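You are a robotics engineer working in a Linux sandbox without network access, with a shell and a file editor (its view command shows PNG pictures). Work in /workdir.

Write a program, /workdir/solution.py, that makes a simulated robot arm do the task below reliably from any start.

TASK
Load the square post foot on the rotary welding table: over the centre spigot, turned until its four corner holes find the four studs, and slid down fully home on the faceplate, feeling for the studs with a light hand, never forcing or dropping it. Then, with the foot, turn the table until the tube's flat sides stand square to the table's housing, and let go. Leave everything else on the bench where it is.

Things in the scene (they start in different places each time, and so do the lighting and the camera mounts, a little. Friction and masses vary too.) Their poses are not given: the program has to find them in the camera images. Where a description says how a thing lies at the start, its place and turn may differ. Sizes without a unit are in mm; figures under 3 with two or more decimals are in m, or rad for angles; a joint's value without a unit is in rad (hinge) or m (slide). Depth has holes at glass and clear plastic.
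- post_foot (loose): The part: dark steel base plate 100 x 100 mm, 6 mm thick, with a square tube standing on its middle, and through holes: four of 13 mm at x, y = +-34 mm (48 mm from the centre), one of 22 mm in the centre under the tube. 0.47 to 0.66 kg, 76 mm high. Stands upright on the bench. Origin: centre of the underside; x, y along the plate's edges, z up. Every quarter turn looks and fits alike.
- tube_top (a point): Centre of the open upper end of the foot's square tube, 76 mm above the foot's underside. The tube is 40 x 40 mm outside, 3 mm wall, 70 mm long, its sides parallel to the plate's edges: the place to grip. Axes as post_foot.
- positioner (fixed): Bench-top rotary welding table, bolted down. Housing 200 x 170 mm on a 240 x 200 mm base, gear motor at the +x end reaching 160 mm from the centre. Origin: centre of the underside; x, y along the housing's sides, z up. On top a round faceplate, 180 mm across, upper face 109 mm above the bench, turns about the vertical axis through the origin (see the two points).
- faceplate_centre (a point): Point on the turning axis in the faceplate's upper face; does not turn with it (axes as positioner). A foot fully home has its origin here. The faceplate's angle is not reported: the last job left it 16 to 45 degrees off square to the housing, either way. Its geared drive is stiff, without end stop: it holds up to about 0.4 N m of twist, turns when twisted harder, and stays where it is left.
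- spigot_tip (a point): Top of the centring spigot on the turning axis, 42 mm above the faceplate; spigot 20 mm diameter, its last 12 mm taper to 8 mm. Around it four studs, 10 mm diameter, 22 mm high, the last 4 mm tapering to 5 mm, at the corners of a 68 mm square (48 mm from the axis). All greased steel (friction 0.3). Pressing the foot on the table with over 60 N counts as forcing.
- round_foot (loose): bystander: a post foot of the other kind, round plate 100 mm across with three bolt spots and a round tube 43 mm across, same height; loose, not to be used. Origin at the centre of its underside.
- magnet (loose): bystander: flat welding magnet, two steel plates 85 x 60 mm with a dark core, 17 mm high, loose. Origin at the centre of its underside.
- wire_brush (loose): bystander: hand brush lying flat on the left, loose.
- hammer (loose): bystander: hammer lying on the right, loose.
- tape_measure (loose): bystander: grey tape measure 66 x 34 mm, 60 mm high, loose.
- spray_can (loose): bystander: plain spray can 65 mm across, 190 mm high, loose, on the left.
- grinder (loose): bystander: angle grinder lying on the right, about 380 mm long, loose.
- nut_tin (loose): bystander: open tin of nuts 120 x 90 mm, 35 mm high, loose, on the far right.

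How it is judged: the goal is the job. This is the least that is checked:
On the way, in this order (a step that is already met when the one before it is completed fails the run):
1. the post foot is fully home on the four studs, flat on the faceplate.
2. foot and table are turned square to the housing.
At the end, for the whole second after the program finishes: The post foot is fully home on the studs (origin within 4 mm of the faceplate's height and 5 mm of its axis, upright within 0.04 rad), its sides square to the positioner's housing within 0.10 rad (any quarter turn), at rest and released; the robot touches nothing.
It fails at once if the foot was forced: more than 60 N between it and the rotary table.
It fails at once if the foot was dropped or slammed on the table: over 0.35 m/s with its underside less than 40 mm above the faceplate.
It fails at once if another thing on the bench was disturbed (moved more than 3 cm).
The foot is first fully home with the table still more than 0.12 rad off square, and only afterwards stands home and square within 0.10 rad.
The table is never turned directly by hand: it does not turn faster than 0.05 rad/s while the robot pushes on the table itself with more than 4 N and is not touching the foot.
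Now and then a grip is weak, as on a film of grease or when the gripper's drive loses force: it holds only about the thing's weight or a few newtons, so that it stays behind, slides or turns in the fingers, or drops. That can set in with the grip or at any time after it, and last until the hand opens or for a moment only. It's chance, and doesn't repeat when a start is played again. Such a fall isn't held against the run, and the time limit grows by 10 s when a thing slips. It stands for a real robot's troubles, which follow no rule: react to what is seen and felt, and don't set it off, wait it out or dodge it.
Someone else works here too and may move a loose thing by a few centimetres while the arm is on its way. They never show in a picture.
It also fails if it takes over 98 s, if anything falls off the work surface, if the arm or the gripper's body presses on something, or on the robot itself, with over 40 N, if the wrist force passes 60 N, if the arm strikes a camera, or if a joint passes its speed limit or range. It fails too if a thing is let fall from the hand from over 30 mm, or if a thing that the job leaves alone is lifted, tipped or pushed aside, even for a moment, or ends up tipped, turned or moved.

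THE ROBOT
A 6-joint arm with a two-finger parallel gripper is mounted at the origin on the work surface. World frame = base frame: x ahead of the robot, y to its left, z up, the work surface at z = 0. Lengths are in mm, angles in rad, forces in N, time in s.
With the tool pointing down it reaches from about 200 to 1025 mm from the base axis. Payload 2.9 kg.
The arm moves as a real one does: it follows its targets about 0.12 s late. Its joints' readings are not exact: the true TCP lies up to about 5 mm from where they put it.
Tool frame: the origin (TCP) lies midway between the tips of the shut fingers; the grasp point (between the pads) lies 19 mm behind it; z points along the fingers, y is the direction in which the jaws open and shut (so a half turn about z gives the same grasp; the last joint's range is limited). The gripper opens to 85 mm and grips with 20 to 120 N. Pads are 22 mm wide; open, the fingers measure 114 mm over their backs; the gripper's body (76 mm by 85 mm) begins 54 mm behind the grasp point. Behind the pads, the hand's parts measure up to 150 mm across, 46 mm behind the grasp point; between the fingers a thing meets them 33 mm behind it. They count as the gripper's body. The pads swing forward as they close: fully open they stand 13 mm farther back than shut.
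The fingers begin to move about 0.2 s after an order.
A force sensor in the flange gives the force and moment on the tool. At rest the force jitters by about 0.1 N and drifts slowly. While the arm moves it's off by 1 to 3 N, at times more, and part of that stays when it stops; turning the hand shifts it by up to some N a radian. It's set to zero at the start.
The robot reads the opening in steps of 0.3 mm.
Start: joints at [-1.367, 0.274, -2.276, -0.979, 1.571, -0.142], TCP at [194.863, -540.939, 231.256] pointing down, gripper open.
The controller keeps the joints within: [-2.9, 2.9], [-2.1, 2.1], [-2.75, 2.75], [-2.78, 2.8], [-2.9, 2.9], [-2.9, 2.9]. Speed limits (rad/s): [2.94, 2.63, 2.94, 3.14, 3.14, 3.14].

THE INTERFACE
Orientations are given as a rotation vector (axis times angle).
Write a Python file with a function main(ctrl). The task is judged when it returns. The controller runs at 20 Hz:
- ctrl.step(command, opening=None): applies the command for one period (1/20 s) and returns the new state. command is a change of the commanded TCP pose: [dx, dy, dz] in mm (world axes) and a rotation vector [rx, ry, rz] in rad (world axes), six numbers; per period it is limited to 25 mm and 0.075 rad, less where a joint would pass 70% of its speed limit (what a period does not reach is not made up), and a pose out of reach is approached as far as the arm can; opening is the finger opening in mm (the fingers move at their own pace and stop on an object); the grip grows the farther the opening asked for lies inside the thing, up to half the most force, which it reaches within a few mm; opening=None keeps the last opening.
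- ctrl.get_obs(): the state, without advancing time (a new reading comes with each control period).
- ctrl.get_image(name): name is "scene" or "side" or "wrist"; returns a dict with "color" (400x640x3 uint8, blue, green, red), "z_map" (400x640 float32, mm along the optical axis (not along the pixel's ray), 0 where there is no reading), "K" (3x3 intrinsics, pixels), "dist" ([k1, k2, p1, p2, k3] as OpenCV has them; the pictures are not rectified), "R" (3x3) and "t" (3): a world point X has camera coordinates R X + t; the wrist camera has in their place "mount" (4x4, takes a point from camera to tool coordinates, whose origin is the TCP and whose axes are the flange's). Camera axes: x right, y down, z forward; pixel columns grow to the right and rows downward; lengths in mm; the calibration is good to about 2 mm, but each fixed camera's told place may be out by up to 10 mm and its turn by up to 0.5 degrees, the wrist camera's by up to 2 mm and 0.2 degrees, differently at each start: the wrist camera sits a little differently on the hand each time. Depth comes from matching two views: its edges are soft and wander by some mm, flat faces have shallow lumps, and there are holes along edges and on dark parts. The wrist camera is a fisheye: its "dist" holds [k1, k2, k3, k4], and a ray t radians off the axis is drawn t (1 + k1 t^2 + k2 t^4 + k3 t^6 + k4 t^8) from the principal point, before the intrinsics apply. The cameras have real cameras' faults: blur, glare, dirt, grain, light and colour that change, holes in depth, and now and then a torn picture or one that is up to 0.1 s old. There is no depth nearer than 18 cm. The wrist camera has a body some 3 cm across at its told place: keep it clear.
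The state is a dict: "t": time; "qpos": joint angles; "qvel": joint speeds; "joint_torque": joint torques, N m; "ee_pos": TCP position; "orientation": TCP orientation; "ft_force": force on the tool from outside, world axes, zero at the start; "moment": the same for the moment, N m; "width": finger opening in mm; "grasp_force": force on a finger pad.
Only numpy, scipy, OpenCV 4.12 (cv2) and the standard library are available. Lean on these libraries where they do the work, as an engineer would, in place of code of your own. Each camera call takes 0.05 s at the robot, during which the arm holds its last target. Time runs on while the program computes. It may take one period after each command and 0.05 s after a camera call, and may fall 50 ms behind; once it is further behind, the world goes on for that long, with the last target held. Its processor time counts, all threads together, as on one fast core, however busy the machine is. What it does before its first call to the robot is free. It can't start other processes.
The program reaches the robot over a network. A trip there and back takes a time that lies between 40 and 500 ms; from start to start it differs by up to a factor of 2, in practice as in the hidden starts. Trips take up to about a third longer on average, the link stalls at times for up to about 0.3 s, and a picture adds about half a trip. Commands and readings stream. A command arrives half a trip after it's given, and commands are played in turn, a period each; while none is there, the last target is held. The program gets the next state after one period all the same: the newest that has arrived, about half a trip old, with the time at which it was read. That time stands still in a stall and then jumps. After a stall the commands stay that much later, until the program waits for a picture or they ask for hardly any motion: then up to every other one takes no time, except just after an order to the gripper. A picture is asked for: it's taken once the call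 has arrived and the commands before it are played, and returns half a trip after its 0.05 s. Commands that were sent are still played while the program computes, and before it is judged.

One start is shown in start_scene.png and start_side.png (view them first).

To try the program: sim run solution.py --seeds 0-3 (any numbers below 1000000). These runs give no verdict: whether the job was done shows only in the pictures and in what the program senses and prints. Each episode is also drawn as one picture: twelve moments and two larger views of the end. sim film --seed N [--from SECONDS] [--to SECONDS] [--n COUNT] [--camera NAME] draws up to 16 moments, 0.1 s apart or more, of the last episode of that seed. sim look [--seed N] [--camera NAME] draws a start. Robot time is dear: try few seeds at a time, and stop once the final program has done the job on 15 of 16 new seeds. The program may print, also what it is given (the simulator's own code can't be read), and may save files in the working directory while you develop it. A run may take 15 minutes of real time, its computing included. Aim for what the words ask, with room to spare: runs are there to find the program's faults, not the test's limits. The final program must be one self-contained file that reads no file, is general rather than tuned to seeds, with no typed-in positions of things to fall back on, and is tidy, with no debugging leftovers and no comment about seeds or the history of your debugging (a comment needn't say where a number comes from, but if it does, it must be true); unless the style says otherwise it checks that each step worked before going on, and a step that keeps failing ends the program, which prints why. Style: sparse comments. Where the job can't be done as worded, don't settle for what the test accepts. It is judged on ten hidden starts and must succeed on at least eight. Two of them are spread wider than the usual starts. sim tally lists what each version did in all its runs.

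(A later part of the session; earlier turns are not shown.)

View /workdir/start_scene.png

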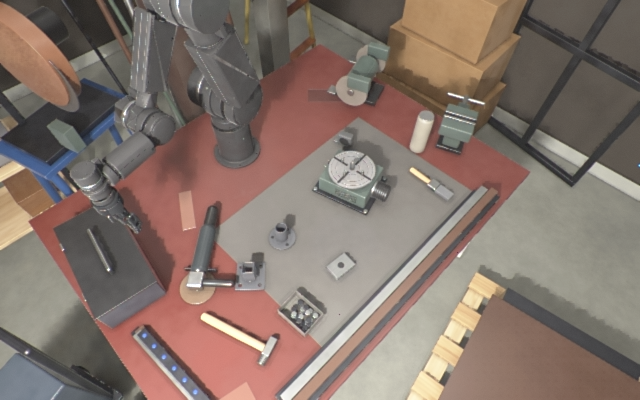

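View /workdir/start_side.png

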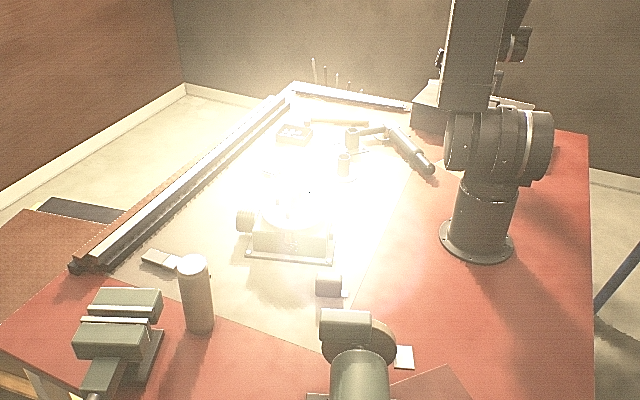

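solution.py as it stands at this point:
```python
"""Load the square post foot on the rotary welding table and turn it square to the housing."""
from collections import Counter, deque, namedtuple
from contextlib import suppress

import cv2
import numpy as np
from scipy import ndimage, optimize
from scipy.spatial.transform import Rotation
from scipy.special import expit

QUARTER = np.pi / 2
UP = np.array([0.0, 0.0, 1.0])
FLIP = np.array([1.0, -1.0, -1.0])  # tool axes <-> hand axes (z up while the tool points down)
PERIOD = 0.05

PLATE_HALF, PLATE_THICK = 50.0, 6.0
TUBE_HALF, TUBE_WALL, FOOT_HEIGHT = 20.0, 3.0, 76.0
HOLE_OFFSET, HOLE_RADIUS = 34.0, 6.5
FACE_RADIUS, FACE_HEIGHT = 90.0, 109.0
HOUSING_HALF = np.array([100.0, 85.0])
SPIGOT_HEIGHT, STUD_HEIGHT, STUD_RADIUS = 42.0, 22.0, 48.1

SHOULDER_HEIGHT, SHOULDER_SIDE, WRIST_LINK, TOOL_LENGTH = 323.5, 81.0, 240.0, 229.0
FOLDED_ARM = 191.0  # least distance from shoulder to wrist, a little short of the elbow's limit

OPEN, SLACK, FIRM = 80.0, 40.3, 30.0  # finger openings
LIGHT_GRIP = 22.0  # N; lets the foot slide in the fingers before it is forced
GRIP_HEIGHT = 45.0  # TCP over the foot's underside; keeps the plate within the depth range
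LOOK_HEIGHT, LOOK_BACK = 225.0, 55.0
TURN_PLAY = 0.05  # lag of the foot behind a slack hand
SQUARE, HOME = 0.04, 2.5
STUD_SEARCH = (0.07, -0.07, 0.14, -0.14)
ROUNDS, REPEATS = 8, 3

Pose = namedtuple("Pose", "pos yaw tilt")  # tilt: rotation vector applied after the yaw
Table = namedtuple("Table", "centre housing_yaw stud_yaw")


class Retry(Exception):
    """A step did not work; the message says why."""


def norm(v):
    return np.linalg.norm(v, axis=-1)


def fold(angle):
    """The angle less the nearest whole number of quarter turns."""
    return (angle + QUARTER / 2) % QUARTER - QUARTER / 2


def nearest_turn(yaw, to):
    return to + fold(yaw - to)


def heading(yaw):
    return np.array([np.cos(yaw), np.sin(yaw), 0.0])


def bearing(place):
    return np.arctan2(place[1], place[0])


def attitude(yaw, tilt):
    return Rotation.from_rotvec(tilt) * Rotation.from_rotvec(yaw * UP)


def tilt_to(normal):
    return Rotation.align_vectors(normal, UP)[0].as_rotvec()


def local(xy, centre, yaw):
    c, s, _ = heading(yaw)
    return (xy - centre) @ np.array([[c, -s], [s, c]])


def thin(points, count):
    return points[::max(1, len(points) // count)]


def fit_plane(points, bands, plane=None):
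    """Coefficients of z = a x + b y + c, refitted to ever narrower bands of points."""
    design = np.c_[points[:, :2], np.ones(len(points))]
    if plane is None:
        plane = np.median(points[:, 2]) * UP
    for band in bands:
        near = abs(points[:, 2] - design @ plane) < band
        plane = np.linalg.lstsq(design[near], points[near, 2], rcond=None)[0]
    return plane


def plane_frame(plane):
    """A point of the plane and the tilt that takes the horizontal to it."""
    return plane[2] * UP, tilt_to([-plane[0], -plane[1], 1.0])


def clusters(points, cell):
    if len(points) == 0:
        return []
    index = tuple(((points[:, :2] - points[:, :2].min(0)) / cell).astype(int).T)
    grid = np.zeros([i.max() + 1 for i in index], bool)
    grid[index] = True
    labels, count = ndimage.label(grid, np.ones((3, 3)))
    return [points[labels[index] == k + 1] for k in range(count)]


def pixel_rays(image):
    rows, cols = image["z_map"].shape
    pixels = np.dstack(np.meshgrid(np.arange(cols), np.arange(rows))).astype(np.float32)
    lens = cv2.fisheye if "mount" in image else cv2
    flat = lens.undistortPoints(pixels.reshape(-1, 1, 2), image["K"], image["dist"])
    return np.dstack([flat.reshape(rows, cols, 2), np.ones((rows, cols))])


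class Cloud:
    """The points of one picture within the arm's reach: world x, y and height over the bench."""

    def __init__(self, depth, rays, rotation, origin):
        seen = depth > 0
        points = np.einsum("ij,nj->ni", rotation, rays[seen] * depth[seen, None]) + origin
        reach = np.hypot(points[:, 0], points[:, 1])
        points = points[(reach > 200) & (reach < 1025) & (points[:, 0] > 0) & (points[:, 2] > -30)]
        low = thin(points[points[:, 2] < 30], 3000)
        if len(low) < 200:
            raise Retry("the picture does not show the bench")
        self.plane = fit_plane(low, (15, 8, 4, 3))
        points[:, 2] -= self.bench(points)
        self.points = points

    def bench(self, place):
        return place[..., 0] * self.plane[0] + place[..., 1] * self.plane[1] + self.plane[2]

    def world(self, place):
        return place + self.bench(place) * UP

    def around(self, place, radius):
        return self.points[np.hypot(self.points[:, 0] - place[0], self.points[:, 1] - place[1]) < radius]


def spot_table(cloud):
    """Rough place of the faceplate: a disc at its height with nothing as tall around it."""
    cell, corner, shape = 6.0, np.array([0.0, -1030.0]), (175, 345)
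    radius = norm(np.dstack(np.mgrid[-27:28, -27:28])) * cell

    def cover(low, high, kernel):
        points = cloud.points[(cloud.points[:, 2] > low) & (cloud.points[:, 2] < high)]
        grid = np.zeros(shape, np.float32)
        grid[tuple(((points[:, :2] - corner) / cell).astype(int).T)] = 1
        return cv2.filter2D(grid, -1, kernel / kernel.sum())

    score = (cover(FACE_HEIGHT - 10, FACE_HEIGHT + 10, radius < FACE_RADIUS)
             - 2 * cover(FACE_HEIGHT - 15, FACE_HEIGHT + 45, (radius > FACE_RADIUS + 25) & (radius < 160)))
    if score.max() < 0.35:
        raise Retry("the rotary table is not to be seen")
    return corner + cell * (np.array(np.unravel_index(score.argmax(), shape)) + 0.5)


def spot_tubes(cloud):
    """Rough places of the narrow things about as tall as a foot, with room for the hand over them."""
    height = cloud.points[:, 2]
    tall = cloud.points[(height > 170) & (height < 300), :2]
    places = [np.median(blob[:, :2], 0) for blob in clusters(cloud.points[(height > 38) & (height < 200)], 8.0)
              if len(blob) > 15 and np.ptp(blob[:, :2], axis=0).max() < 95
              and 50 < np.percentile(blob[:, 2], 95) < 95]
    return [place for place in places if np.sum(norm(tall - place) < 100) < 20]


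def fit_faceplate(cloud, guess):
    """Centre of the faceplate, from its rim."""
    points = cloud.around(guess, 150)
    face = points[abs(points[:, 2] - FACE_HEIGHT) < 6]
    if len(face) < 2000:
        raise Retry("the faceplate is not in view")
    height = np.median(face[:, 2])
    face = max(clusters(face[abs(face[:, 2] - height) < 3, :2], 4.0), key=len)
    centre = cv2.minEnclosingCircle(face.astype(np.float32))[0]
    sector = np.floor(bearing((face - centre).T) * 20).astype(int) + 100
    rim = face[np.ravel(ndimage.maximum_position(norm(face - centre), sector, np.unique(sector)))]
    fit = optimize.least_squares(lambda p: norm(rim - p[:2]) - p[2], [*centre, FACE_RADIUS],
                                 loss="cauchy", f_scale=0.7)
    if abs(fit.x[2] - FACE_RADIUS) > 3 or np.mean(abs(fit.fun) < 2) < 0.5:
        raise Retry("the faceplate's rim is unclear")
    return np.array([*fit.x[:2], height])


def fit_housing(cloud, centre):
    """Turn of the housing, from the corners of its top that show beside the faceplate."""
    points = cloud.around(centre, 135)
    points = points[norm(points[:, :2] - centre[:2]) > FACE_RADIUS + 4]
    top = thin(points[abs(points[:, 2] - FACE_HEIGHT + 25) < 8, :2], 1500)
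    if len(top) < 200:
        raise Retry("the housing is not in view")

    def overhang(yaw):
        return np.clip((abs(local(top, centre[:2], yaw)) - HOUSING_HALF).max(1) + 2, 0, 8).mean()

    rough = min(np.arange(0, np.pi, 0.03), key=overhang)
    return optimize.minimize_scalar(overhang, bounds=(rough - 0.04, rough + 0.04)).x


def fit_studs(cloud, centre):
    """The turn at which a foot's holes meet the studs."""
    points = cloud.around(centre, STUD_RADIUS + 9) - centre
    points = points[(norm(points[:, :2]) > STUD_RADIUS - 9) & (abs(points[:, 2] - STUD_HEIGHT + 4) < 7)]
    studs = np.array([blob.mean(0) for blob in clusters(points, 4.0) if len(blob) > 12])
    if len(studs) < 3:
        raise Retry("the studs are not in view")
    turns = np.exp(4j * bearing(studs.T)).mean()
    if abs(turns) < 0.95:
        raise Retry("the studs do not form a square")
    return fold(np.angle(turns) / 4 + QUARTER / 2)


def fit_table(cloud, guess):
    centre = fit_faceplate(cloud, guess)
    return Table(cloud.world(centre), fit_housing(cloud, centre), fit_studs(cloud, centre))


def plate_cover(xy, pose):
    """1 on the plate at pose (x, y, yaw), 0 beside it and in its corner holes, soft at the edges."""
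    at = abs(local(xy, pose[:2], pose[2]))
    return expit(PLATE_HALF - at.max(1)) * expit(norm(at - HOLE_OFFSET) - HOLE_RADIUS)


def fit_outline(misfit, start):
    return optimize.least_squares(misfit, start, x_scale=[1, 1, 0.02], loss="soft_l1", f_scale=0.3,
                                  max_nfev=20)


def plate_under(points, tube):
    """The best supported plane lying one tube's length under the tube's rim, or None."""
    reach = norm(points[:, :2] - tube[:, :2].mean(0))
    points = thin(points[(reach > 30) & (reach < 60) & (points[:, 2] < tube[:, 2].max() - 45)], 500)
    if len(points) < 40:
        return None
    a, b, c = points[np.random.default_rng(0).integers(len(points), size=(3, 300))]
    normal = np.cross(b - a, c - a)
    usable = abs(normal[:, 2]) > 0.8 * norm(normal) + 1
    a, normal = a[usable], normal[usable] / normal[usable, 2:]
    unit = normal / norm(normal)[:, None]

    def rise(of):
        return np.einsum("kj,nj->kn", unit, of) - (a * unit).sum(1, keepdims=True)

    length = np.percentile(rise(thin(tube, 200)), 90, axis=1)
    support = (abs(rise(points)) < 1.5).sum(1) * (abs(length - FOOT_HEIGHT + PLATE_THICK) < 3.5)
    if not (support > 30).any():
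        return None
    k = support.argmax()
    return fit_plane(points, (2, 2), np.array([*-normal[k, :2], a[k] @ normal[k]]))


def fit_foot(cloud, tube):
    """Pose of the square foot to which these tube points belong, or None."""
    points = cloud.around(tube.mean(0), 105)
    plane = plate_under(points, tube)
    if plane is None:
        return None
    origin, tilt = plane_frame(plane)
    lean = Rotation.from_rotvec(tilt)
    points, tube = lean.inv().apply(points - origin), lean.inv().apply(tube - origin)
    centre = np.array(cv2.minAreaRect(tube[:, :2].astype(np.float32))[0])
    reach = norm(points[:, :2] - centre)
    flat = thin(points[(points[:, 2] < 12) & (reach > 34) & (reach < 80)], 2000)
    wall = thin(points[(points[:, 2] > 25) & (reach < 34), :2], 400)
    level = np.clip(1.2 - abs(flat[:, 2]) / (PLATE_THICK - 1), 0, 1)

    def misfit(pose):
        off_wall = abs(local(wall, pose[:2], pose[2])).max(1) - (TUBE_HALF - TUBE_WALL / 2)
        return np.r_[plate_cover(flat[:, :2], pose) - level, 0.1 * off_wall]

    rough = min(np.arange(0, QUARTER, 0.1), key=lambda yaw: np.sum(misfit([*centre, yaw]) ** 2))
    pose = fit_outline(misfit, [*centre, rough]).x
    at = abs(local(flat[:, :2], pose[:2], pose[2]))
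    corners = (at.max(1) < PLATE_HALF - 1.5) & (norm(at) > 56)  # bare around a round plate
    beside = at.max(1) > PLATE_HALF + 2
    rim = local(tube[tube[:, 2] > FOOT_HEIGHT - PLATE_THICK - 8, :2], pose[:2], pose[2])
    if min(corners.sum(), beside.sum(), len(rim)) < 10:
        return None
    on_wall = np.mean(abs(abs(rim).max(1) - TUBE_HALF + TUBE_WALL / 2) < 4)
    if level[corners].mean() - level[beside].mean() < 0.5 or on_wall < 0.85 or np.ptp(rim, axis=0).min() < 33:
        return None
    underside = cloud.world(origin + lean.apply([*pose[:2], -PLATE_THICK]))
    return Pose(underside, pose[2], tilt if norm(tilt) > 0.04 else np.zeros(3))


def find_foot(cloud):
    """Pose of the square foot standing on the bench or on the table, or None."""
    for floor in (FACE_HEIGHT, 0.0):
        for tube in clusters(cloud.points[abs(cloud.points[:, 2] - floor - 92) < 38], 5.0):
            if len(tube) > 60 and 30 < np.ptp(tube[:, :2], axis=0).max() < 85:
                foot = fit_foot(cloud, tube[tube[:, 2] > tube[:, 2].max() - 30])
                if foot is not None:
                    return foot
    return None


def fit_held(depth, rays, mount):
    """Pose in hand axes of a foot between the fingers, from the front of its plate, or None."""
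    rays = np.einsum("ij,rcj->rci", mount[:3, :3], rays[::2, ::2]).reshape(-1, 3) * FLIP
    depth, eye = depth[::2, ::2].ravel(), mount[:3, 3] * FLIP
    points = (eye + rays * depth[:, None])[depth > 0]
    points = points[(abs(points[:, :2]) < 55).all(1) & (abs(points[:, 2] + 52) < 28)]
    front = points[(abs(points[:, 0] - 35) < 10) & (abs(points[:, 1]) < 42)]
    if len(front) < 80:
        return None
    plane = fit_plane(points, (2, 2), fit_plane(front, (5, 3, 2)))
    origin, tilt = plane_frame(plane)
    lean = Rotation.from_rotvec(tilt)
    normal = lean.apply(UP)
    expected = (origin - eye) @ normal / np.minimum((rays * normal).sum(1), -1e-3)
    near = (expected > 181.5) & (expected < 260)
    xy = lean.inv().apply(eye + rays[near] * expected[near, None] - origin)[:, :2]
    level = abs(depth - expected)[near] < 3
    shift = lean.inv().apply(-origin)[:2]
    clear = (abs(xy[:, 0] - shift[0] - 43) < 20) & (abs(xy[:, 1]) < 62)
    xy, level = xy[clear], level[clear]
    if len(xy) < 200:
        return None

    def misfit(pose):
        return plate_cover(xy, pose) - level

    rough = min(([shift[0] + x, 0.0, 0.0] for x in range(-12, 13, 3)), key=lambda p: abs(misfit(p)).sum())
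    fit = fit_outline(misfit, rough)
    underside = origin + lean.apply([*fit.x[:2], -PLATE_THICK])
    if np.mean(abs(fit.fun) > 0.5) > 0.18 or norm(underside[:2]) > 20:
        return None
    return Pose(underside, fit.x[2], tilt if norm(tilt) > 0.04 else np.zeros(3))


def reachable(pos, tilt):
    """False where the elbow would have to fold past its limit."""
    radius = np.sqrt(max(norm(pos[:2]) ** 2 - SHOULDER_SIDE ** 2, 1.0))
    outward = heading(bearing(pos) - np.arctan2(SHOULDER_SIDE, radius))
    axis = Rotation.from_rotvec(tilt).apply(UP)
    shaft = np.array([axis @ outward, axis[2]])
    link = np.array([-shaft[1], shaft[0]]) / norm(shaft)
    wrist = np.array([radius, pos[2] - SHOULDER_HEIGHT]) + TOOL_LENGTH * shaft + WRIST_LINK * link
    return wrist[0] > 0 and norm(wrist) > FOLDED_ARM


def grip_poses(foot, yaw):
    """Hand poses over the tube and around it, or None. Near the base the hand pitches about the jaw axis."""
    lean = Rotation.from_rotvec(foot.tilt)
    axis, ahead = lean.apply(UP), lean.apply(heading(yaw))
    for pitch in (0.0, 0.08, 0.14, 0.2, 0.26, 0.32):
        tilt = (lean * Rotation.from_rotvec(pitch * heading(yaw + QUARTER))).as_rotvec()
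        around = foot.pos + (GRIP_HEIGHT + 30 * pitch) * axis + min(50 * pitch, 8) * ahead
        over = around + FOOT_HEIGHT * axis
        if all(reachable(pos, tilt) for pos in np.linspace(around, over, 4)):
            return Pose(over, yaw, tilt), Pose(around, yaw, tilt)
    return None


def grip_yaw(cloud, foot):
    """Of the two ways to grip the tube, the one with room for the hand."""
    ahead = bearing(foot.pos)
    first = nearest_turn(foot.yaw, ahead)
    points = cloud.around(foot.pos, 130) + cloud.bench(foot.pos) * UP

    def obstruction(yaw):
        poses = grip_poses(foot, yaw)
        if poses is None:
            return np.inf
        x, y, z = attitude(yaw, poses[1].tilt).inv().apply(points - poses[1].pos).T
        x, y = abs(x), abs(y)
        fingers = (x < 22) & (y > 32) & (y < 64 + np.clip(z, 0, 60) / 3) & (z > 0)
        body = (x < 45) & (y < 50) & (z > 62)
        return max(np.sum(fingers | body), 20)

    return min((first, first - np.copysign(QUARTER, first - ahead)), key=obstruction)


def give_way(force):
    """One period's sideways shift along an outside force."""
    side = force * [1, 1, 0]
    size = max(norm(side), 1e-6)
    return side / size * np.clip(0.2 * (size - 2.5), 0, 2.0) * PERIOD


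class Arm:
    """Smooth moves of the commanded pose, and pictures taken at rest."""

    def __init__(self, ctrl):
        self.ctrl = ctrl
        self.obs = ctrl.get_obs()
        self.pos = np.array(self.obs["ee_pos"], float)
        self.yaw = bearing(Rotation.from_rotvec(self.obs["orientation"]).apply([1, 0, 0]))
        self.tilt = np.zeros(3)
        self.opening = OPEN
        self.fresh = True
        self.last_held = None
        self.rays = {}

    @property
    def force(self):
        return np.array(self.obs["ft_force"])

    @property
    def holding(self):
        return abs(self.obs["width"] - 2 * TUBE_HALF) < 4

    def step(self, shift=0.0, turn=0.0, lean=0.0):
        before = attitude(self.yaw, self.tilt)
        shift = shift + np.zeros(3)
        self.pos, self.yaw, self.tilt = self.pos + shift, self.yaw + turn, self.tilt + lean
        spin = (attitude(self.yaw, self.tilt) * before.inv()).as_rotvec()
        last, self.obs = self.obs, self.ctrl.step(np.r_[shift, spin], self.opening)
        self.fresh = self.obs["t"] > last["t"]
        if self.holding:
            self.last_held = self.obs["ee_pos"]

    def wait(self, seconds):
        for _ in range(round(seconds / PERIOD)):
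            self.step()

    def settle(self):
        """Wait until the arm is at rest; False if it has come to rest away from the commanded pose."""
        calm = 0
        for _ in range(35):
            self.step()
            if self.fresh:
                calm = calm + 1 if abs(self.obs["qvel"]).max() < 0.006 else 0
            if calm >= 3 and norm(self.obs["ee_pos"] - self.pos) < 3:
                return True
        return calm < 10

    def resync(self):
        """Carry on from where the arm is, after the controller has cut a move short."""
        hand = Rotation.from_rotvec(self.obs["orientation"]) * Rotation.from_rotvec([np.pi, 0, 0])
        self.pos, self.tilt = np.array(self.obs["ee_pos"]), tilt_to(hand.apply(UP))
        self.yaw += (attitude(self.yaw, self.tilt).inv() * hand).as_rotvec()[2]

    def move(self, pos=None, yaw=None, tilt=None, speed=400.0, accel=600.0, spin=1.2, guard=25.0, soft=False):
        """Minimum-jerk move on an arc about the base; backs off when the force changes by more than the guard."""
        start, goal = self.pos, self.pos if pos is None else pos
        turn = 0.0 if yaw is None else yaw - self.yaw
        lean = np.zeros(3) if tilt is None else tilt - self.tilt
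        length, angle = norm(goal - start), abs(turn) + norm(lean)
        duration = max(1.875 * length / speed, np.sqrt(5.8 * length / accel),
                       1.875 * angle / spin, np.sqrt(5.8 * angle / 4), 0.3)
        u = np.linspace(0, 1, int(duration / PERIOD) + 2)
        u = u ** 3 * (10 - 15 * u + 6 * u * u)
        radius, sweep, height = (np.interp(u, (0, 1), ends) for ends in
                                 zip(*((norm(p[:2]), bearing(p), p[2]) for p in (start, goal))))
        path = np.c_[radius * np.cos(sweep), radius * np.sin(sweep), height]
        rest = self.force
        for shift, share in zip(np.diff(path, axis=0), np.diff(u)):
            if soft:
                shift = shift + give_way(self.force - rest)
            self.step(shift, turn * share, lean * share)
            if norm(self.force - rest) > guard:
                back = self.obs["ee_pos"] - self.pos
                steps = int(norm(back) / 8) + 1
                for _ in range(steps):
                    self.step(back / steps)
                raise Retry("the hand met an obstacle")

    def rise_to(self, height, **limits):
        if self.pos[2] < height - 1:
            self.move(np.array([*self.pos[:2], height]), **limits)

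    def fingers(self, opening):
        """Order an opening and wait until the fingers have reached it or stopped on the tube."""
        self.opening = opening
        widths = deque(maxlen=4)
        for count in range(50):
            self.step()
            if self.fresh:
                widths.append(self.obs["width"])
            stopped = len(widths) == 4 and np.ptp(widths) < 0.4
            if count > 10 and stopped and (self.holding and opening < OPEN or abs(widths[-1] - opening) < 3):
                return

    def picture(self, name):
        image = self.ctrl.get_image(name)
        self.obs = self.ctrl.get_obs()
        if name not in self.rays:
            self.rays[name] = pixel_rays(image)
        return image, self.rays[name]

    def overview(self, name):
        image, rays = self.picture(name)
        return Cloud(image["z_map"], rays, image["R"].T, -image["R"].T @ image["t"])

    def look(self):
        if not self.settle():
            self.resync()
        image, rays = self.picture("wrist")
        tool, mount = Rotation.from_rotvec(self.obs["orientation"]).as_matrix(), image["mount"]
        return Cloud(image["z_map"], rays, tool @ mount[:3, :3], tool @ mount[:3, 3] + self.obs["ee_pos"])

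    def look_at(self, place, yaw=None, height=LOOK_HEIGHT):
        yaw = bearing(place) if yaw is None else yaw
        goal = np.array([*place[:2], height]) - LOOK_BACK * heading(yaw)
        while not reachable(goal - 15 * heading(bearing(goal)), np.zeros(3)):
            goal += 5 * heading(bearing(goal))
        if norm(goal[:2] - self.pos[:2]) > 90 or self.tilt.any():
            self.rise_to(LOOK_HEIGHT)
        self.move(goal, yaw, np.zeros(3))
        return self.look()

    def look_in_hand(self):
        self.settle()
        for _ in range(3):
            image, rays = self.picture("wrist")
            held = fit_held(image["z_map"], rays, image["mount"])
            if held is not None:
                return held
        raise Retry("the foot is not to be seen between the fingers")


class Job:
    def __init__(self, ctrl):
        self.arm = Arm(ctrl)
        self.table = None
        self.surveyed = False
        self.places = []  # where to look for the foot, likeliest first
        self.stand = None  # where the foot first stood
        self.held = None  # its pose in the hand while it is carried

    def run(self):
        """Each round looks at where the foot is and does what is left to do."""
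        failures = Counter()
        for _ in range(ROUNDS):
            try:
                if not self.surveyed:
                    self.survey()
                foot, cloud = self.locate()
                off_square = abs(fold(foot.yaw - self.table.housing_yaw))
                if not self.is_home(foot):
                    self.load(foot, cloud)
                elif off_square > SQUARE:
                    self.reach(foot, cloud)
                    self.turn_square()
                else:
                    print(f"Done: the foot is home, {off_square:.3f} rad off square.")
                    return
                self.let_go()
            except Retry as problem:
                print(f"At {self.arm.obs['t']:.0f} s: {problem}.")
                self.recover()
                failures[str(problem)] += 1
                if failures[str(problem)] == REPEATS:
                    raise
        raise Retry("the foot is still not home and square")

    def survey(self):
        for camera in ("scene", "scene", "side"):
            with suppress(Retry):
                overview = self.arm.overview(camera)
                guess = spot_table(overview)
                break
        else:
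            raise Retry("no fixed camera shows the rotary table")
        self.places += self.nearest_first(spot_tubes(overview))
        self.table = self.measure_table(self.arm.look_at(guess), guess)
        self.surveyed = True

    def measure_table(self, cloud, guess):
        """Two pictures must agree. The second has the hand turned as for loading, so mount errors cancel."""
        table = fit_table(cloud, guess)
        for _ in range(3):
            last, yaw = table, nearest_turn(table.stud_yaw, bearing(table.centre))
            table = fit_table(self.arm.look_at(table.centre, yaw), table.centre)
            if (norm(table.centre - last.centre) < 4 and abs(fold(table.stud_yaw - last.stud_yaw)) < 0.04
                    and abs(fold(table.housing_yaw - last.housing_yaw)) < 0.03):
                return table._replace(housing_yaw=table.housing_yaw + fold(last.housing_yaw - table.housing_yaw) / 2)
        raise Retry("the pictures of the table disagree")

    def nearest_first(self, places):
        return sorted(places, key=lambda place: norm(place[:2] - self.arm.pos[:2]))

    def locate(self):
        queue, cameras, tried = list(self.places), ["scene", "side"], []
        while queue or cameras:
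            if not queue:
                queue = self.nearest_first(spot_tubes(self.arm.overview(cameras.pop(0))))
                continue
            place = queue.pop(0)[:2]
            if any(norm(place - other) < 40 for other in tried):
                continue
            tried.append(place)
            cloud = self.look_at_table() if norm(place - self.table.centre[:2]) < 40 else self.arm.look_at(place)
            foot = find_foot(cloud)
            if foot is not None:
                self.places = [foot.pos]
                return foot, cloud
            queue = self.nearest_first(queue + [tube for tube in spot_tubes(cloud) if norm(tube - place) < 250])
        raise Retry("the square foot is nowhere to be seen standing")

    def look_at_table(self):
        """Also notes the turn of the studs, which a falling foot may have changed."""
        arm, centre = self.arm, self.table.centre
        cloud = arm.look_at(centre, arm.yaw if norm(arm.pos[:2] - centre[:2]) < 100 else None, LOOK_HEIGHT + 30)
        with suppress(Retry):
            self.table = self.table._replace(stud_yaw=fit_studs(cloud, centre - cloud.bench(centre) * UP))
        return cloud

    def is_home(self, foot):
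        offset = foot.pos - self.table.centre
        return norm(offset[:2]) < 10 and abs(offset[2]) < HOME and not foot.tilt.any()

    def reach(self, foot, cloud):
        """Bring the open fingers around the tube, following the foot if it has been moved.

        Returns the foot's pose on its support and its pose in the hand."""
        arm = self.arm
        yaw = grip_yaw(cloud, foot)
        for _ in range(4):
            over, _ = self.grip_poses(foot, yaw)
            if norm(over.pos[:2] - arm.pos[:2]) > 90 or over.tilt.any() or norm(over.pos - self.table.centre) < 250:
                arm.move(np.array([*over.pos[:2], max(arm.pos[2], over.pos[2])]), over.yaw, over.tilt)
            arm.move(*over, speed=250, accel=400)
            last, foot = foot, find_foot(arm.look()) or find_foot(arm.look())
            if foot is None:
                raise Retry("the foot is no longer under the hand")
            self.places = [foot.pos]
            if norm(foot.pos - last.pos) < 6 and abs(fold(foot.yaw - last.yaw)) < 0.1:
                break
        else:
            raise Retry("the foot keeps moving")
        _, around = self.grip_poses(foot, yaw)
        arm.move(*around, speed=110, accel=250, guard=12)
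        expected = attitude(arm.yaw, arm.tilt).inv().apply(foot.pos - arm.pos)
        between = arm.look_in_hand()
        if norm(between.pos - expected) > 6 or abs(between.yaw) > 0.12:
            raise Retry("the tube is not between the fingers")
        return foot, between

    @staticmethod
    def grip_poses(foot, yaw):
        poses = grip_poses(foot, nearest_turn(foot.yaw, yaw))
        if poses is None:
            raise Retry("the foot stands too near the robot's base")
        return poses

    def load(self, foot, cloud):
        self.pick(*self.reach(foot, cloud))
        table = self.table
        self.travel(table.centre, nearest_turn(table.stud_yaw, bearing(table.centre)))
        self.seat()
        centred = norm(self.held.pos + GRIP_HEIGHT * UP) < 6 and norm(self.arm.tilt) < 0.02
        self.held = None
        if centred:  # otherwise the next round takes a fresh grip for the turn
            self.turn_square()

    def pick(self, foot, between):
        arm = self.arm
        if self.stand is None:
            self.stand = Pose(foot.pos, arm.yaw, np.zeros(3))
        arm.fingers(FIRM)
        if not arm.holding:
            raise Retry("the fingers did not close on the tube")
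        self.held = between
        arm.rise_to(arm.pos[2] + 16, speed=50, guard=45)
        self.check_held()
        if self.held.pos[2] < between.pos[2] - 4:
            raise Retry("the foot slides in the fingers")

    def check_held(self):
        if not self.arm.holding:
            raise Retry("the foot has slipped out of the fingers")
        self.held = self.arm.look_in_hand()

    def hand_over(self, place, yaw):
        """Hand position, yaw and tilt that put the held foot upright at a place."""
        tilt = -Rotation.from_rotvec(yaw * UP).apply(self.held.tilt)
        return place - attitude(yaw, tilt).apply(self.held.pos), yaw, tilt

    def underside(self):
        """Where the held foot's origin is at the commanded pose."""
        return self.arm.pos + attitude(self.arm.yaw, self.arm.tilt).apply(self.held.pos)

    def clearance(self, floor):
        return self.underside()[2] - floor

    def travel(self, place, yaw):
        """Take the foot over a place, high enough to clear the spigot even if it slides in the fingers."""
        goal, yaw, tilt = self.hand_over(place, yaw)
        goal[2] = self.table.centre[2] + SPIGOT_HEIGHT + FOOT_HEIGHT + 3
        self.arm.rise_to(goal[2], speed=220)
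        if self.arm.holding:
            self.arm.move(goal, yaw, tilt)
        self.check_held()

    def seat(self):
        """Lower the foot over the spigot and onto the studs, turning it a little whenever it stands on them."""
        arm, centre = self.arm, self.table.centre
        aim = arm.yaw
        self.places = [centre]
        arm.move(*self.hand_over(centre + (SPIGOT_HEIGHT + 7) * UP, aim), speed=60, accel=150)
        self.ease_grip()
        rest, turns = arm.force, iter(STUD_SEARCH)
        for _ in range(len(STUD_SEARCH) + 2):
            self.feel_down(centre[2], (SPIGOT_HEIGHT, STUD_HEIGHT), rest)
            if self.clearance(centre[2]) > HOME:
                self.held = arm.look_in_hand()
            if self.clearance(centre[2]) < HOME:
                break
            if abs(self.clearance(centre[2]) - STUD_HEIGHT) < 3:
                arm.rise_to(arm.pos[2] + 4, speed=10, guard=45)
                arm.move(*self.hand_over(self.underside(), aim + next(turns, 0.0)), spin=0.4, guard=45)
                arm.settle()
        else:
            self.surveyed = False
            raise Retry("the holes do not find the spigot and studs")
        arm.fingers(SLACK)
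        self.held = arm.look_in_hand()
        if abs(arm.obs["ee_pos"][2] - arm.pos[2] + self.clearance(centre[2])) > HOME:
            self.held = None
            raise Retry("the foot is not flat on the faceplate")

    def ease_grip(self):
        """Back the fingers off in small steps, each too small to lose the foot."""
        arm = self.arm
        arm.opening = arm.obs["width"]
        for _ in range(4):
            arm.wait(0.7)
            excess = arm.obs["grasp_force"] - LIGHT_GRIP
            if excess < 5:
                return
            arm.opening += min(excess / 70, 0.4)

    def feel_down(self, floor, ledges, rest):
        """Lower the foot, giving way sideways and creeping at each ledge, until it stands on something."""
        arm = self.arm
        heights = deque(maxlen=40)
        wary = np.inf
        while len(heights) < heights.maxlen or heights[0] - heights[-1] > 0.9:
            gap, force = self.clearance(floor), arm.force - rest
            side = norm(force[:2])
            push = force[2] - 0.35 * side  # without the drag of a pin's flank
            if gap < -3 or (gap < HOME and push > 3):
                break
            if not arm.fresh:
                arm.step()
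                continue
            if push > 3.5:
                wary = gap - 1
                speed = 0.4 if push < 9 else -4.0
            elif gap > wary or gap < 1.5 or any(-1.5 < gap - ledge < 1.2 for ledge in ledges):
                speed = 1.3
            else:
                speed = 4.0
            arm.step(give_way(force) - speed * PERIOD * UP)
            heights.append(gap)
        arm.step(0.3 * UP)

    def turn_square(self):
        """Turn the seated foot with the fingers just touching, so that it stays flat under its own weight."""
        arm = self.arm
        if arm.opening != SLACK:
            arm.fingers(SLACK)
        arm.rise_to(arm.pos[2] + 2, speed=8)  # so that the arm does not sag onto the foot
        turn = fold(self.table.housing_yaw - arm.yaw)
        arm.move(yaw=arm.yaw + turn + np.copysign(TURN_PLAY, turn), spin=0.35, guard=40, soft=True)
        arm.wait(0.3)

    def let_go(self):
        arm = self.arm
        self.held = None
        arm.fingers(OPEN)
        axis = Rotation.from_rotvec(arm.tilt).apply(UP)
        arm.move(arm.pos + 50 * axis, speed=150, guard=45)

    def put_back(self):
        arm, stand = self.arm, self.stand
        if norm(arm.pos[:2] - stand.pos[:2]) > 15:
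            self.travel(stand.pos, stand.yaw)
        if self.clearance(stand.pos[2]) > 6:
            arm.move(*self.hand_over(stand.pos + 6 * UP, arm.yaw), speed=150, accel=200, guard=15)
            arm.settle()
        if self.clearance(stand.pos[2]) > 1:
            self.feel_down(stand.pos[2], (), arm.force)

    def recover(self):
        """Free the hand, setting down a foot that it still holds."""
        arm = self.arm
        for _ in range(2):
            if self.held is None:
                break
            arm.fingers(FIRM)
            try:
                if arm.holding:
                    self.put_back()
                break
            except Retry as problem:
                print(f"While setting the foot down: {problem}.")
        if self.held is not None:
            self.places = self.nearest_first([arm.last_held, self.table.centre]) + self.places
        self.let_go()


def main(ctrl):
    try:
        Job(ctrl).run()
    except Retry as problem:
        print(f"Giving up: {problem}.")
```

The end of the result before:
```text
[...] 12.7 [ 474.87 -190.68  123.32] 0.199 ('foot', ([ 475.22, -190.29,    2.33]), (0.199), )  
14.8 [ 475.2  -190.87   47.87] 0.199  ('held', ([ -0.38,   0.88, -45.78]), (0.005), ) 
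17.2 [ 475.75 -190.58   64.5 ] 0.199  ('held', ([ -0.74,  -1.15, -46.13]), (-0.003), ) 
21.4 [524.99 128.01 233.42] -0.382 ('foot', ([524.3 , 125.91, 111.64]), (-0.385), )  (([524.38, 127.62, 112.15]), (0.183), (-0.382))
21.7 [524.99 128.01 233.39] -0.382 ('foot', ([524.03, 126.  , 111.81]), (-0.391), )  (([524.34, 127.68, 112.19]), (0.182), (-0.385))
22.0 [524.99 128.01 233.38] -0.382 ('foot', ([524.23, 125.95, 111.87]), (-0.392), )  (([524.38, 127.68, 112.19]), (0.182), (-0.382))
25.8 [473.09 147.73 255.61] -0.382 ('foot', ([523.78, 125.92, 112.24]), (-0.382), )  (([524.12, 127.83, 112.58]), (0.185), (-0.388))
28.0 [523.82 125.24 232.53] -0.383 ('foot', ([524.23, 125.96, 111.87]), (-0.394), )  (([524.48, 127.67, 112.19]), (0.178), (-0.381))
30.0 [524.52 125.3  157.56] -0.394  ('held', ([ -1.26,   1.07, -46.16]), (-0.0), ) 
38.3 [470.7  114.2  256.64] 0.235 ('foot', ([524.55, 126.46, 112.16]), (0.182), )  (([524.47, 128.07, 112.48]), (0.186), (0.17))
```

```bash
cd /workdir; python3 - <<'E'
s=open('solution.py').read()
def rep(a,b):
    global s
    assert s.count(a)==1,(s.count(a),a)
    s=s.replace(a,b)
def between(a,b,new):
    global s
    i=s.index(a); j=s.index(b,i); s=s[:i]+new+s[j:]
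rep("queue = self.nearest_first(queue + [tube for tube in spot_tubes(cloud) if norm(tube - place) < 250])","queue += [tube for tube in spot_tubes(cloud) if norm(tube - place) < 250]")
rep("guard=25.0, soft=False):","guard=25.0, neutral=None):")
rep('''"""Minimum-jerk move on an arc about the base; backs off when the force changes by more than the guard."""''',
'''"""Minimum-jerk move on an arc about the base; backs off when the force changes by more than the guard.

        Given the force reading of a free hand as neutral, it also gives way sideways."""''')
rep("""        rest = self.force
        for shift, share""","""        rest = self.force if neutral is None else neutral
        for shift, share""")
rep("            if soft:\n","            if neutral is not None:\n")
between("    def turn_square(","    def let_go(",'''    def regrip(self, foot, cloud):
        _, between = self.reach(foot, cloud)
        self.arm.move(self.arm.pos + (between.pos[1] - self.jaw_middle) * heading(self.arm.yaw + QUARTER))

    def turn_square(self):
        """Turn the seated foot with the fingers just touching, so that it stays flat under its own weight."""
        arm = self.arm
        neutral = arm.force
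        arm.rise_to(arm.pos[2] + 2, speed=8)  # so that the arm does not sag onto the foot
        if arm.opening != SLACK:
            arm.fingers(SLACK)
        turn = fold(self.table.housing_yaw - arm.yaw)
        arm.move(yaw=arm.yaw + turn + np.copysign(TURN_PLAY, turn), spin=0.35, guard=40, neutral=neutral)
        arm.wait(0.3)

''')
rep("""                    self.reach(foot, cloud)
""","""                    self.regrip(foot, cloud)
""")
rep("""while it is carried
""","""while it is carried
        self.jaw_middle = 0.0  # where the wrist camera sees the middle of the jaws
""")
rep("""            raise Retry("the foot slides in the fingers")
""","""            raise Retry("the foot slides in the fingers")
        self.jaw_middle = self.held.pos[1]
""")
between("    def load(","    def pick(",'''    def load(self, foot, cloud):
        self.pick(*self.reach(foot, cloud))
        table, picked = self.table, self.held
        self.travel(table.centre, nearest_turn(table.stud_yaw, bearing(table.centre)))
        seated = self.seat(slipping=norm(self.held.pos - picked.pos) > 2)
        if norm(seated.pos + GRIP_HEIGHT * UP) < 6 and norm(self.arm.tilt) < 0.02:
            self.turn_square()  # otherwise the next round takes a fresh grip for it

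''')
rep("    def seat(self):","    def seat(self, slipping):")
rep("        self.ease_grip()\n","        if not slipping:\n            self.ease_grip()\n")
between("        arm.fingers(SLACK)\n        self.held = arm","    def feel_down(",'''        self.held = None
        arm.fingers(SLACK)
        seated = arm.look_in_hand()
        underside = arm.obs["ee_pos"] + attitude(arm.yaw, arm.tilt).apply(seated.pos)
        if abs(underside[2] - centre[2]) > HOME:
            raise Retry("the foot is not flat on the faceplate")
        return seated

    def ease_grip(self):
        """Back the fingers off in small steps, each too small to lose the foot."""
        arm = self.arm
        for _ in range(5):
            excess = arm.obs["grasp_force"] - LIGHT_GRIP
            if excess < 5:
                return
            arm.opening = SQUEEZE if arm.opening == FIRM else arm.opening + min(excess / 70, 0.4)
            arm.wait(0.7)

''')
rep("OPEN, SLACK, FIRM = 80.0, 40.3, 30.0","OPEN, SLACK, SQUEEZE, FIRM = 80.0, 40.3, 39.3, 30.0")
rep("SQUARE, HOME = 0.04, 2.5","SQUARE, HOME = 0.04, 2.5  # accepted turn off square and height over the faceplate")
rep("    @staticmethod\n    def grip_poses(foot, yaw):","    @staticmethod\n    def approach(foot, yaw):")
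s=s.replace("self.grip_poses(","self.approach(")
open('solution.py','w').write(s)
E
awk 'length>120{print FILENAME": "FNR}' solution.py; sed -n '/^class Arm/,$p' solution.py
```

```text
class Arm:
    """Smooth moves of the commanded pose, and pictures taken at rest."""

    def __init__(self, ctrl):
        self.ctrl = ctrl
        self.obs = ctrl.get_obs()
        self.pos = np.array(self.obs["ee_pos"], float)
        self.yaw = bearing(Rotation.from_rotvec(self.obs["orientation"]).apply([1, 0, 0]))
        self.tilt = np.zeros(3)
        self.opening = OPEN
        self.fresh = True
        self.last_held = None
        self.rays = {}

    @property
    def force(self):
        return np.array(self.obs["ft_force"])

    @property
    def holding(self):
        return abs(self.obs["width"] - 2 * TUBE_HALF) < 4

    def step(self, shift=0.0, turn=0.0, lean=0.0):
        before = attitude(self.yaw, self.tilt)
        shift = shift + np.zeros(3)
        self.pos, self.yaw, self.tilt = self.pos + shift, self.yaw + turn, self.tilt + lean
        spin = (attitude(self.yaw, self.tilt) * before.inv()).as_rotvec()
        last, self.obs = self.obs, self.ctrl.step(np.r_[shift, spin], self.opening)
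        self.fresh = self.obs["t"] > last["t"]
        if self.holding:
            self.last_held = self.obs["ee_pos"]

    def wait(self, seconds):
        for _ in range(round(seconds / PERIOD)):
            self.step()

    def settle(self):
        """Wait until the arm is at rest; False if it has come to rest away from the commanded pose."""
        calm = 0
        for _ in range(35):
            self.step()
            if self.fresh:
                calm = calm + 1 if abs(self.obs["qvel"]).max() < 0.006 else 0
            if calm >= 3 and norm(self.obs["ee_pos"] - self.pos) < 3:
                return True
        return calm < 10

    def resync(self):
        """Carry on from where the arm is, after the controller has cut a move short."""
        hand = Rotation.from_rotvec(self.obs["orientation"]) * Rotation.from_rotvec([np.pi, 0, 0])
        self.pos, self.tilt = np.array(self.obs["ee_pos"]), tilt_to(hand.apply(UP))
        self.yaw += (attitude(self.yaw, self.tilt).inv() * hand).as_rotvec()[2]

    def move(self, pos=None, yaw=None, tilt=None, speed=400.0, accel=600.0, spin=1.2, guard=25.0, neutral=None):
        """Minimum-jerk move on an arc about the base; backs off when the force changes by more than the guard.

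        Given the force reading of a free hand as neutral, it also gives way sideways."""
        start, goal = self.pos, self.pos if pos is None else pos
        turn = 0.0 if yaw is None else yaw - self.yaw
        lean = np.zeros(3) if tilt is None else tilt - self.tilt
        length, angle = norm(goal - start), abs(turn) + norm(lean)
        duration = max(1.875 * length / speed, np.sqrt(5.8 * length / accel),
                       1.875 * angle / spin, np.sqrt(5.8 * angle / 4), 0.3)
        u = np.linspace(0, 1, int(duration / PERIOD) + 2)
        u = u ** 3 * (10 - 15 * u + 6 * u * u)
        radius, sweep, height = (np.interp(u, (0, 1), ends) for ends in
                                 zip(*((norm(p[:2]), bearing(p), p[2]) for p in (start, goal))))
        path = np.c_[radius * np.cos(sweep), radius * np.sin(sweep), height]
        rest = self.force if neutral is None else neutral
        for shift, share in zip(np.diff(path, axis=0), np.diff(u)):
            if neutral is not None:
                shift = shift + give_way(self.force - rest)
            self.step(shift, turn * share, lean * share)
            if norm(self.force - rest) > guard:
                back = self.obs["ee_pos"] - self.pos
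                steps = int(norm(back) / 8) + 1
                for _ in range(steps):
                    self.step(back / steps)
                raise Retry("the hand met an obstacle")

    def rise_to(self, height, **limits):
        if self.pos[2] < height - 1:
            self.move(np.array([*self.pos[:2], height]), **limits)

    def fingers(self, opening):
        """Order an opening and wait until the fingers have reached it or stopped on the tube."""
        self.opening = opening
        widths = deque(maxlen=4)
        for count in range(50):
            self.step()
            if self.fresh:
                widths.append(self.obs["width"])
            stopped = len(widths) == 4 and np.ptp(widths) < 0.4
            if count > 10 and stopped and (self.holding and opening < OPEN or abs(widths[-1] - opening) < 3):
                return

    def picture(self, name):
        image = self.ctrl.get_image(name)
        self.obs = self.ctrl.get_obs()
        if name not in self.rays:
            self.rays[name] = pixel_rays(image)
        return image, self.rays[name]

    def overview(self, name):
        image, rays = self.picture(name)
        return Cloud(image["z_map"], rays, image["R"].T, -image["R"].T @ image["t"])

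    def look(self):
        if not self.settle():
            self.resync()
        image, rays = self.picture("wrist")
        tool, mount = Rotation.from_rotvec(self.obs["orientation"]).as_matrix(), image["mount"]
        return Cloud(image["z_map"], rays, tool @ mount[:3, :3], tool @ mount[:3, 3] + self.obs["ee_pos"])

    def look_at(self, place, yaw=None, height=LOOK_HEIGHT):
        yaw = bearing(place) if yaw is None else yaw
        goal = np.array([*place[:2], height]) - LOOK_BACK * heading(yaw)
        while not reachable(goal - 15 * heading(bearing(goal)), np.zeros(3)):
            goal += 5 * heading(bearing(goal))
        if norm(goal[:2] - self.pos[:2]) > 90 or self.tilt.any():
            self.rise_to(LOOK_HEIGHT)
        self.move(goal, yaw, np.zeros(3))
        return self.look()

    def look_in_hand(self):
        self.settle()
        for _ in range(3):
            image, rays = self.picture("wrist")
            held = fit_held(image["z_map"], rays, image["mount"])
            if held is not None:
                return held
        raise Retry("the foot is not to be seen between the fingers")


class Job:
    def __init__(self, ctrl):
        self.arm = Arm(ctrl)
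        self.table = None
        self.surveyed = False
        self.places = []  # where to look for the foot, likeliest first
        self.stand = None  # where the foot first stood
        self.held = None  # its pose in the hand while it is carried
        self.jaw_middle = 0.0  # where the wrist camera sees the middle of the jaws

    def run(self):
        """Each round looks at where the foot is and does what is left to do."""
        failures = Counter()
        for _ in range(ROUNDS):
            try:
                if not self.surveyed:
                    self.survey()
                foot, cloud = self.locate()
                off_square = abs(fold(foot.yaw - self.table.housing_yaw))
                if not self.is_home(foot):
                    self.load(foot, cloud)
                elif off_square > SQUARE:
                    self.regrip(foot, cloud)
                    self.turn_square()
                else:
                    print(f"Done: the foot is home, {off_square:.3f} rad off square.")
                    return
                self.let_go()
            except Retry as problem:
                print(f"At {self.arm.obs['t']:.0f} s: {problem}.")
                self.recover()
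                failures[str(problem)] += 1
                if failures[str(problem)] == REPEATS:
                    raise
        raise Retry("the foot is still not home and square")

    def survey(self):
        for camera in ("scene", "scene", "side"):
            with suppress(Retry):
                overview = self.arm.overview(camera)
                guess = spot_table(overview)
                break
        else:
            raise Retry("no fixed camera shows the rotary table")
        self.places += self.nearest_first(spot_tubes(overview))
        self.table = self.measure_table(self.arm.look_at(guess), guess)
        self.surveyed = True

    def measure_table(self, cloud, guess):
        """Two pictures must agree. The second has the hand turned as for loading, so mount errors cancel."""
        table = fit_table(cloud, guess)
        for _ in range(3):
            last, yaw = table, nearest_turn(table.stud_yaw, bearing(table.centre))
            table = fit_table(self.arm.look_at(table.centre, yaw), table.centre)
            if (norm(table.centre - last.centre) < 4 and abs(fold(table.stud_yaw - last.stud_yaw)) < 0.04
                    and abs(fold(table.housing_yaw - last.housing_yaw)) < 0.03):
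                return table._replace(housing_yaw=table.housing_yaw + fold(last.housing_yaw - table.housing_yaw) / 2)
        raise Retry("the pictures of the table disagree")

    def nearest_first(self, places):
        return sorted(places, key=lambda place: norm(place[:2] - self.arm.pos[:2]))

    def locate(self):
        queue, cameras, tried = list(self.places), ["scene", "side"], []
        while queue or cameras:
            if not queue:
                queue = self.nearest_first(spot_tubes(self.arm.overview(cameras.pop(0))))
                continue
            place = queue.pop(0)[:2]
            if any(norm(place - other) < 40 for other in tried):
                continue
            tried.append(place)
            cloud = self.look_at_table() if norm(place - self.table.centre[:2]) < 40 else self.arm.look_at(place)
            foot = find_foot(cloud)
            if foot is not None:
                self.places = [foot.pos]
                return foot, cloud
            queue += [tube for tube in spot_tubes(cloud) if norm(tube - place) < 250]
        raise Retry("the square foot is nowhere to be seen standing")

    def look_at_table(self):
        """Also notes the turn of the studs, which a falling foot may have changed."""
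        arm, centre = self.arm, self.table.centre
        cloud = arm.look_at(centre, arm.yaw if norm(arm.pos[:2] - centre[:2]) < 100 else None, LOOK_HEIGHT + 30)
        with suppress(Retry):
            self.table = self.table._replace(stud_yaw=fit_studs(cloud, centre - cloud.bench(centre) * UP))
        return cloud

    def is_home(self, foot):
        offset = foot.pos - self.table.centre
        return norm(offset[:2]) < 10 and abs(offset[2]) < HOME and not foot.tilt.any()

    def reach(self, foot, cloud):
        """Bring the open fingers around the tube, following the foot if it has been moved.

        Returns the foot's pose on its support and its pose in the hand."""
        arm = self.arm
        yaw = grip_yaw(cloud, foot)
        for _ in range(4):
            over, _ = self.approach(foot, yaw)
            if norm(over.pos[:2] - arm.pos[:2]) > 90 or over.tilt.any() or norm(over.pos - self.table.centre) < 250:
                arm.move(np.array([*over.pos[:2], max(arm.pos[2], over.pos[2])]), over.yaw, over.tilt)
            arm.move(*over, speed=250, accel=400)
            last, foot = foot, find_foot(arm.look()) or find_foot(arm.look())
            if foot is None:
                raise Retry("the foot is no longer under the hand")
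            self.places = [foot.pos]
            if norm(foot.pos - last.pos) < 6 and abs(fold(foot.yaw - last.yaw)) < 0.1:
                break
        else:
            raise Retry("the foot keeps moving")
        _, around = self.approach(foot, yaw)
        arm.move(*around, speed=110, accel=250, guard=12)
        expected = attitude(arm.yaw, arm.tilt).inv().apply(foot.pos - arm.pos)
        between = arm.look_in_hand()
        if norm(between.pos - expected) > 6 or abs(between.yaw) > 0.12:
            raise Retry("the tube is not between the fingers")
        return foot, between

    @staticmethod
    def approach(foot, yaw):
        poses = grip_poses(foot, nearest_turn(foot.yaw, yaw))
        if poses is None:
            raise Retry("the foot stands too near the robot's base")
        return poses

    def load(self, foot, cloud):
        self.pick(*self.reach(foot, cloud))
        table, picked = self.table, self.held
        self.travel(table.centre, nearest_turn(table.stud_yaw, bearing(table.centre)))
        seated = self.seat(slipping=norm(self.held.pos - picked.pos) > 2)
        if norm(seated.pos + GRIP_HEIGHT * UP) < 6 and norm(self.arm.tilt) < 0.02:
            self.turn_square()  # otherwise the next round takes a fresh grip for it

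    def pick(self, foot, between):
        arm = self.arm
        if self.stand is None:
            self.stand = Pose(foot.pos, arm.yaw, np.zeros(3))
        arm.fingers(FIRM)
        if not arm.holding:
            raise Retry("the fingers did not close on the tube")
        self.held = between
        arm.rise_to(arm.pos[2] + 16, speed=50, guard=45)
        self.check_held()
        if self.held.pos[2] < between.pos[2] - 4:
            raise Retry("the foot slides in the fingers")
        self.jaw_middle = self.held.pos[1]

    def check_held(self):
        if not self.arm.holding:
            raise Retry("the foot has slipped out of the fingers")
        self.held = self.arm.look_in_hand()

    def hand_over(self, place, yaw):
        """Hand position, yaw and tilt that put the held foot upright at a place."""
        tilt = -Rotation.from_rotvec(yaw * UP).apply(self.held.tilt)
        return place - attitude(yaw, tilt).apply(self.held.pos), yaw, tilt

    def underside(self):
        """Where the held foot's origin is at the commanded pose."""
        return self.arm.pos + attitude(self.arm.yaw, self.arm.tilt).apply(self.held.pos)

    def clearance(self, floor):
        return self.underside()[2] - floor

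    def travel(self, place, yaw):
        """Take the foot over a place, high enough to clear the spigot even if it slides in the fingers."""
        goal, yaw, tilt = self.hand_over(place, yaw)
        goal[2] = self.table.centre[2] + SPIGOT_HEIGHT + FOOT_HEIGHT + 3
        self.arm.rise_to(goal[2], speed=220)
        if self.arm.holding:
            self.arm.move(goal, yaw, tilt)
        self.check_held()

    def seat(self, slipping):
        """Lower the foot over the spigot and onto the studs, turning it a little whenever it stands on them."""
        arm, centre = self.arm, self.table.centre
        aim = arm.yaw
        self.places = [centre]
        arm.move(*self.hand_over(centre + (SPIGOT_HEIGHT + 7) * UP, aim), speed=60, accel=150)
        if not slipping:
            self.ease_grip()
        rest, turns = arm.force, iter(STUD_SEARCH)
        for _ in range(len(STUD_SEARCH) + 2):
            self.feel_down(centre[2], (SPIGOT_HEIGHT, STUD_HEIGHT), rest)
            if self.clearance(centre[2]) > HOME:
                self.held = arm.look_in_hand()
            if self.clearance(centre[2]) < HOME:
                break
            if abs(self.clearance(centre[2]) - STUD_HEIGHT) < 3:
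                arm.rise_to(arm.pos[2] + 4, speed=10, guard=45)
                arm.move(*self.hand_over(self.underside(), aim + next(turns, 0.0)), spin=0.4, guard=45)
                arm.settle()
        else:
            self.surveyed = False
            raise Retry("the holes do not find the spigot and studs")
        self.held = None
        arm.fingers(SLACK)
        seated = arm.look_in_hand()
        underside = arm.obs["ee_pos"] + attitude(arm.yaw, arm.tilt).apply(seated.pos)
        if abs(underside[2] - centre[2]) > HOME:
            raise Retry("the foot is not flat on the faceplate")
        return seated

    def ease_grip(self):
        """Back the fingers off in small steps, each too small to lose the foot."""
        arm = self.arm
        for _ in range(5):
            excess = arm.obs["grasp_force"] - LIGHT_GRIP
            if excess < 5:
                return
            arm.opening = SQUEEZE if arm.opening == FIRM else arm.opening + min(excess / 70, 0.4)
            arm.wait(0.7)

    def feel_down(self, floor, ledges, rest):
        """Lower the foot, giving way sideways and creeping at each ledge, until it stands on something."""
        arm = self.arm
        heights = deque(maxlen=40)
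        wary = np.inf
        while len(heights) < heights.maxlen or heights[0] - heights[-1] > 0.9:
            gap, force = self.clearance(floor), arm.force - rest
            side = norm(force[:2])
            push = force[2] - 0.35 * side  # without the drag of a pin's flank
            if gap < -3 or (gap < HOME and push > 3):
                break
            if not arm.fresh:
                arm.step()
                continue
            if push > 3.5:
                wary = gap - 1
                speed = 0.4 if push < 9 else -4.0
            elif gap > wary or gap < 1.5 or any(-1.5 < gap - ledge < 1.2 for ledge in ledges):
                speed = 1.3
            else:
                speed = 4.0
            arm.step(give_way(force) - speed * PERIOD * UP)
            heights.append(gap)
        arm.step(0.3 * UP)

    def regrip(self, foot, cloud):
        _, between = self.reach(foot, cloud)
        self.arm.move(self.arm.pos + (between.pos[1] - self.jaw_middle) * heading(self.arm.yaw + QUARTER))

    def turn_square(self):
        """Turn the seated foot with the fingers just touching, so that it stays flat under its own weight."""
        arm = self.arm
        neutral = arm.force
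        arm.rise_to(arm.pos[2] + 2, speed=8)  # so that the arm does not sag onto the foot
        if arm.opening != SLACK:
            arm.fingers(SLACK)
        turn = fold(self.table.housing_yaw - arm.yaw)
        arm.move(yaw=arm.yaw + turn + np.copysign(TURN_PLAY, turn), spin=0.35, guard=40, neutral=neutral)
        arm.wait(0.3)

    def let_go(self):
        arm = self.arm
        self.held = None
        arm.fingers(OPEN)
        axis = Rotation.from_rotvec(arm.tilt).apply(UP)
        arm.move(arm.pos + 50 * axis, speed=150, guard=45)

    def put_back(self):
        arm, stand = self.arm, self.stand
        if norm(arm.pos[:2] - stand.pos[:2]) > 15:
            self.travel(stand.pos, stand.yaw)
        if self.clearance(stand.pos[2]) > 6:
            arm.move(*self.hand_over(stand.pos + 6 * UP, arm.yaw), speed=150, accel=200, guard=15)
            arm.settle()
        if self.clearance(stand.pos[2]) > 1:
            self.feel_down(stand.pos[2], (), arm.force)

    def recover(self):
        """Free the hand, setting down a foot that it still holds."""
        arm = self.arm
        for _ in range(2):
            if self.held is None:
                break
            arm.fingers(FIRM)
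            try:
                if arm.holding:
                    self.put_back()
                break
            except Retry as problem:
                print(f"While setting the foot down: {problem}.")
        if self.held is not None:
            self.places = self.nearest_first([arm.last_held, self.table.centre]) + self.places
        self.let_go()


def main(ctrl):
    try:
        Job(ctrl).run()
    except Retry as problem:
        print(f"Giving up: {problem}.")
```

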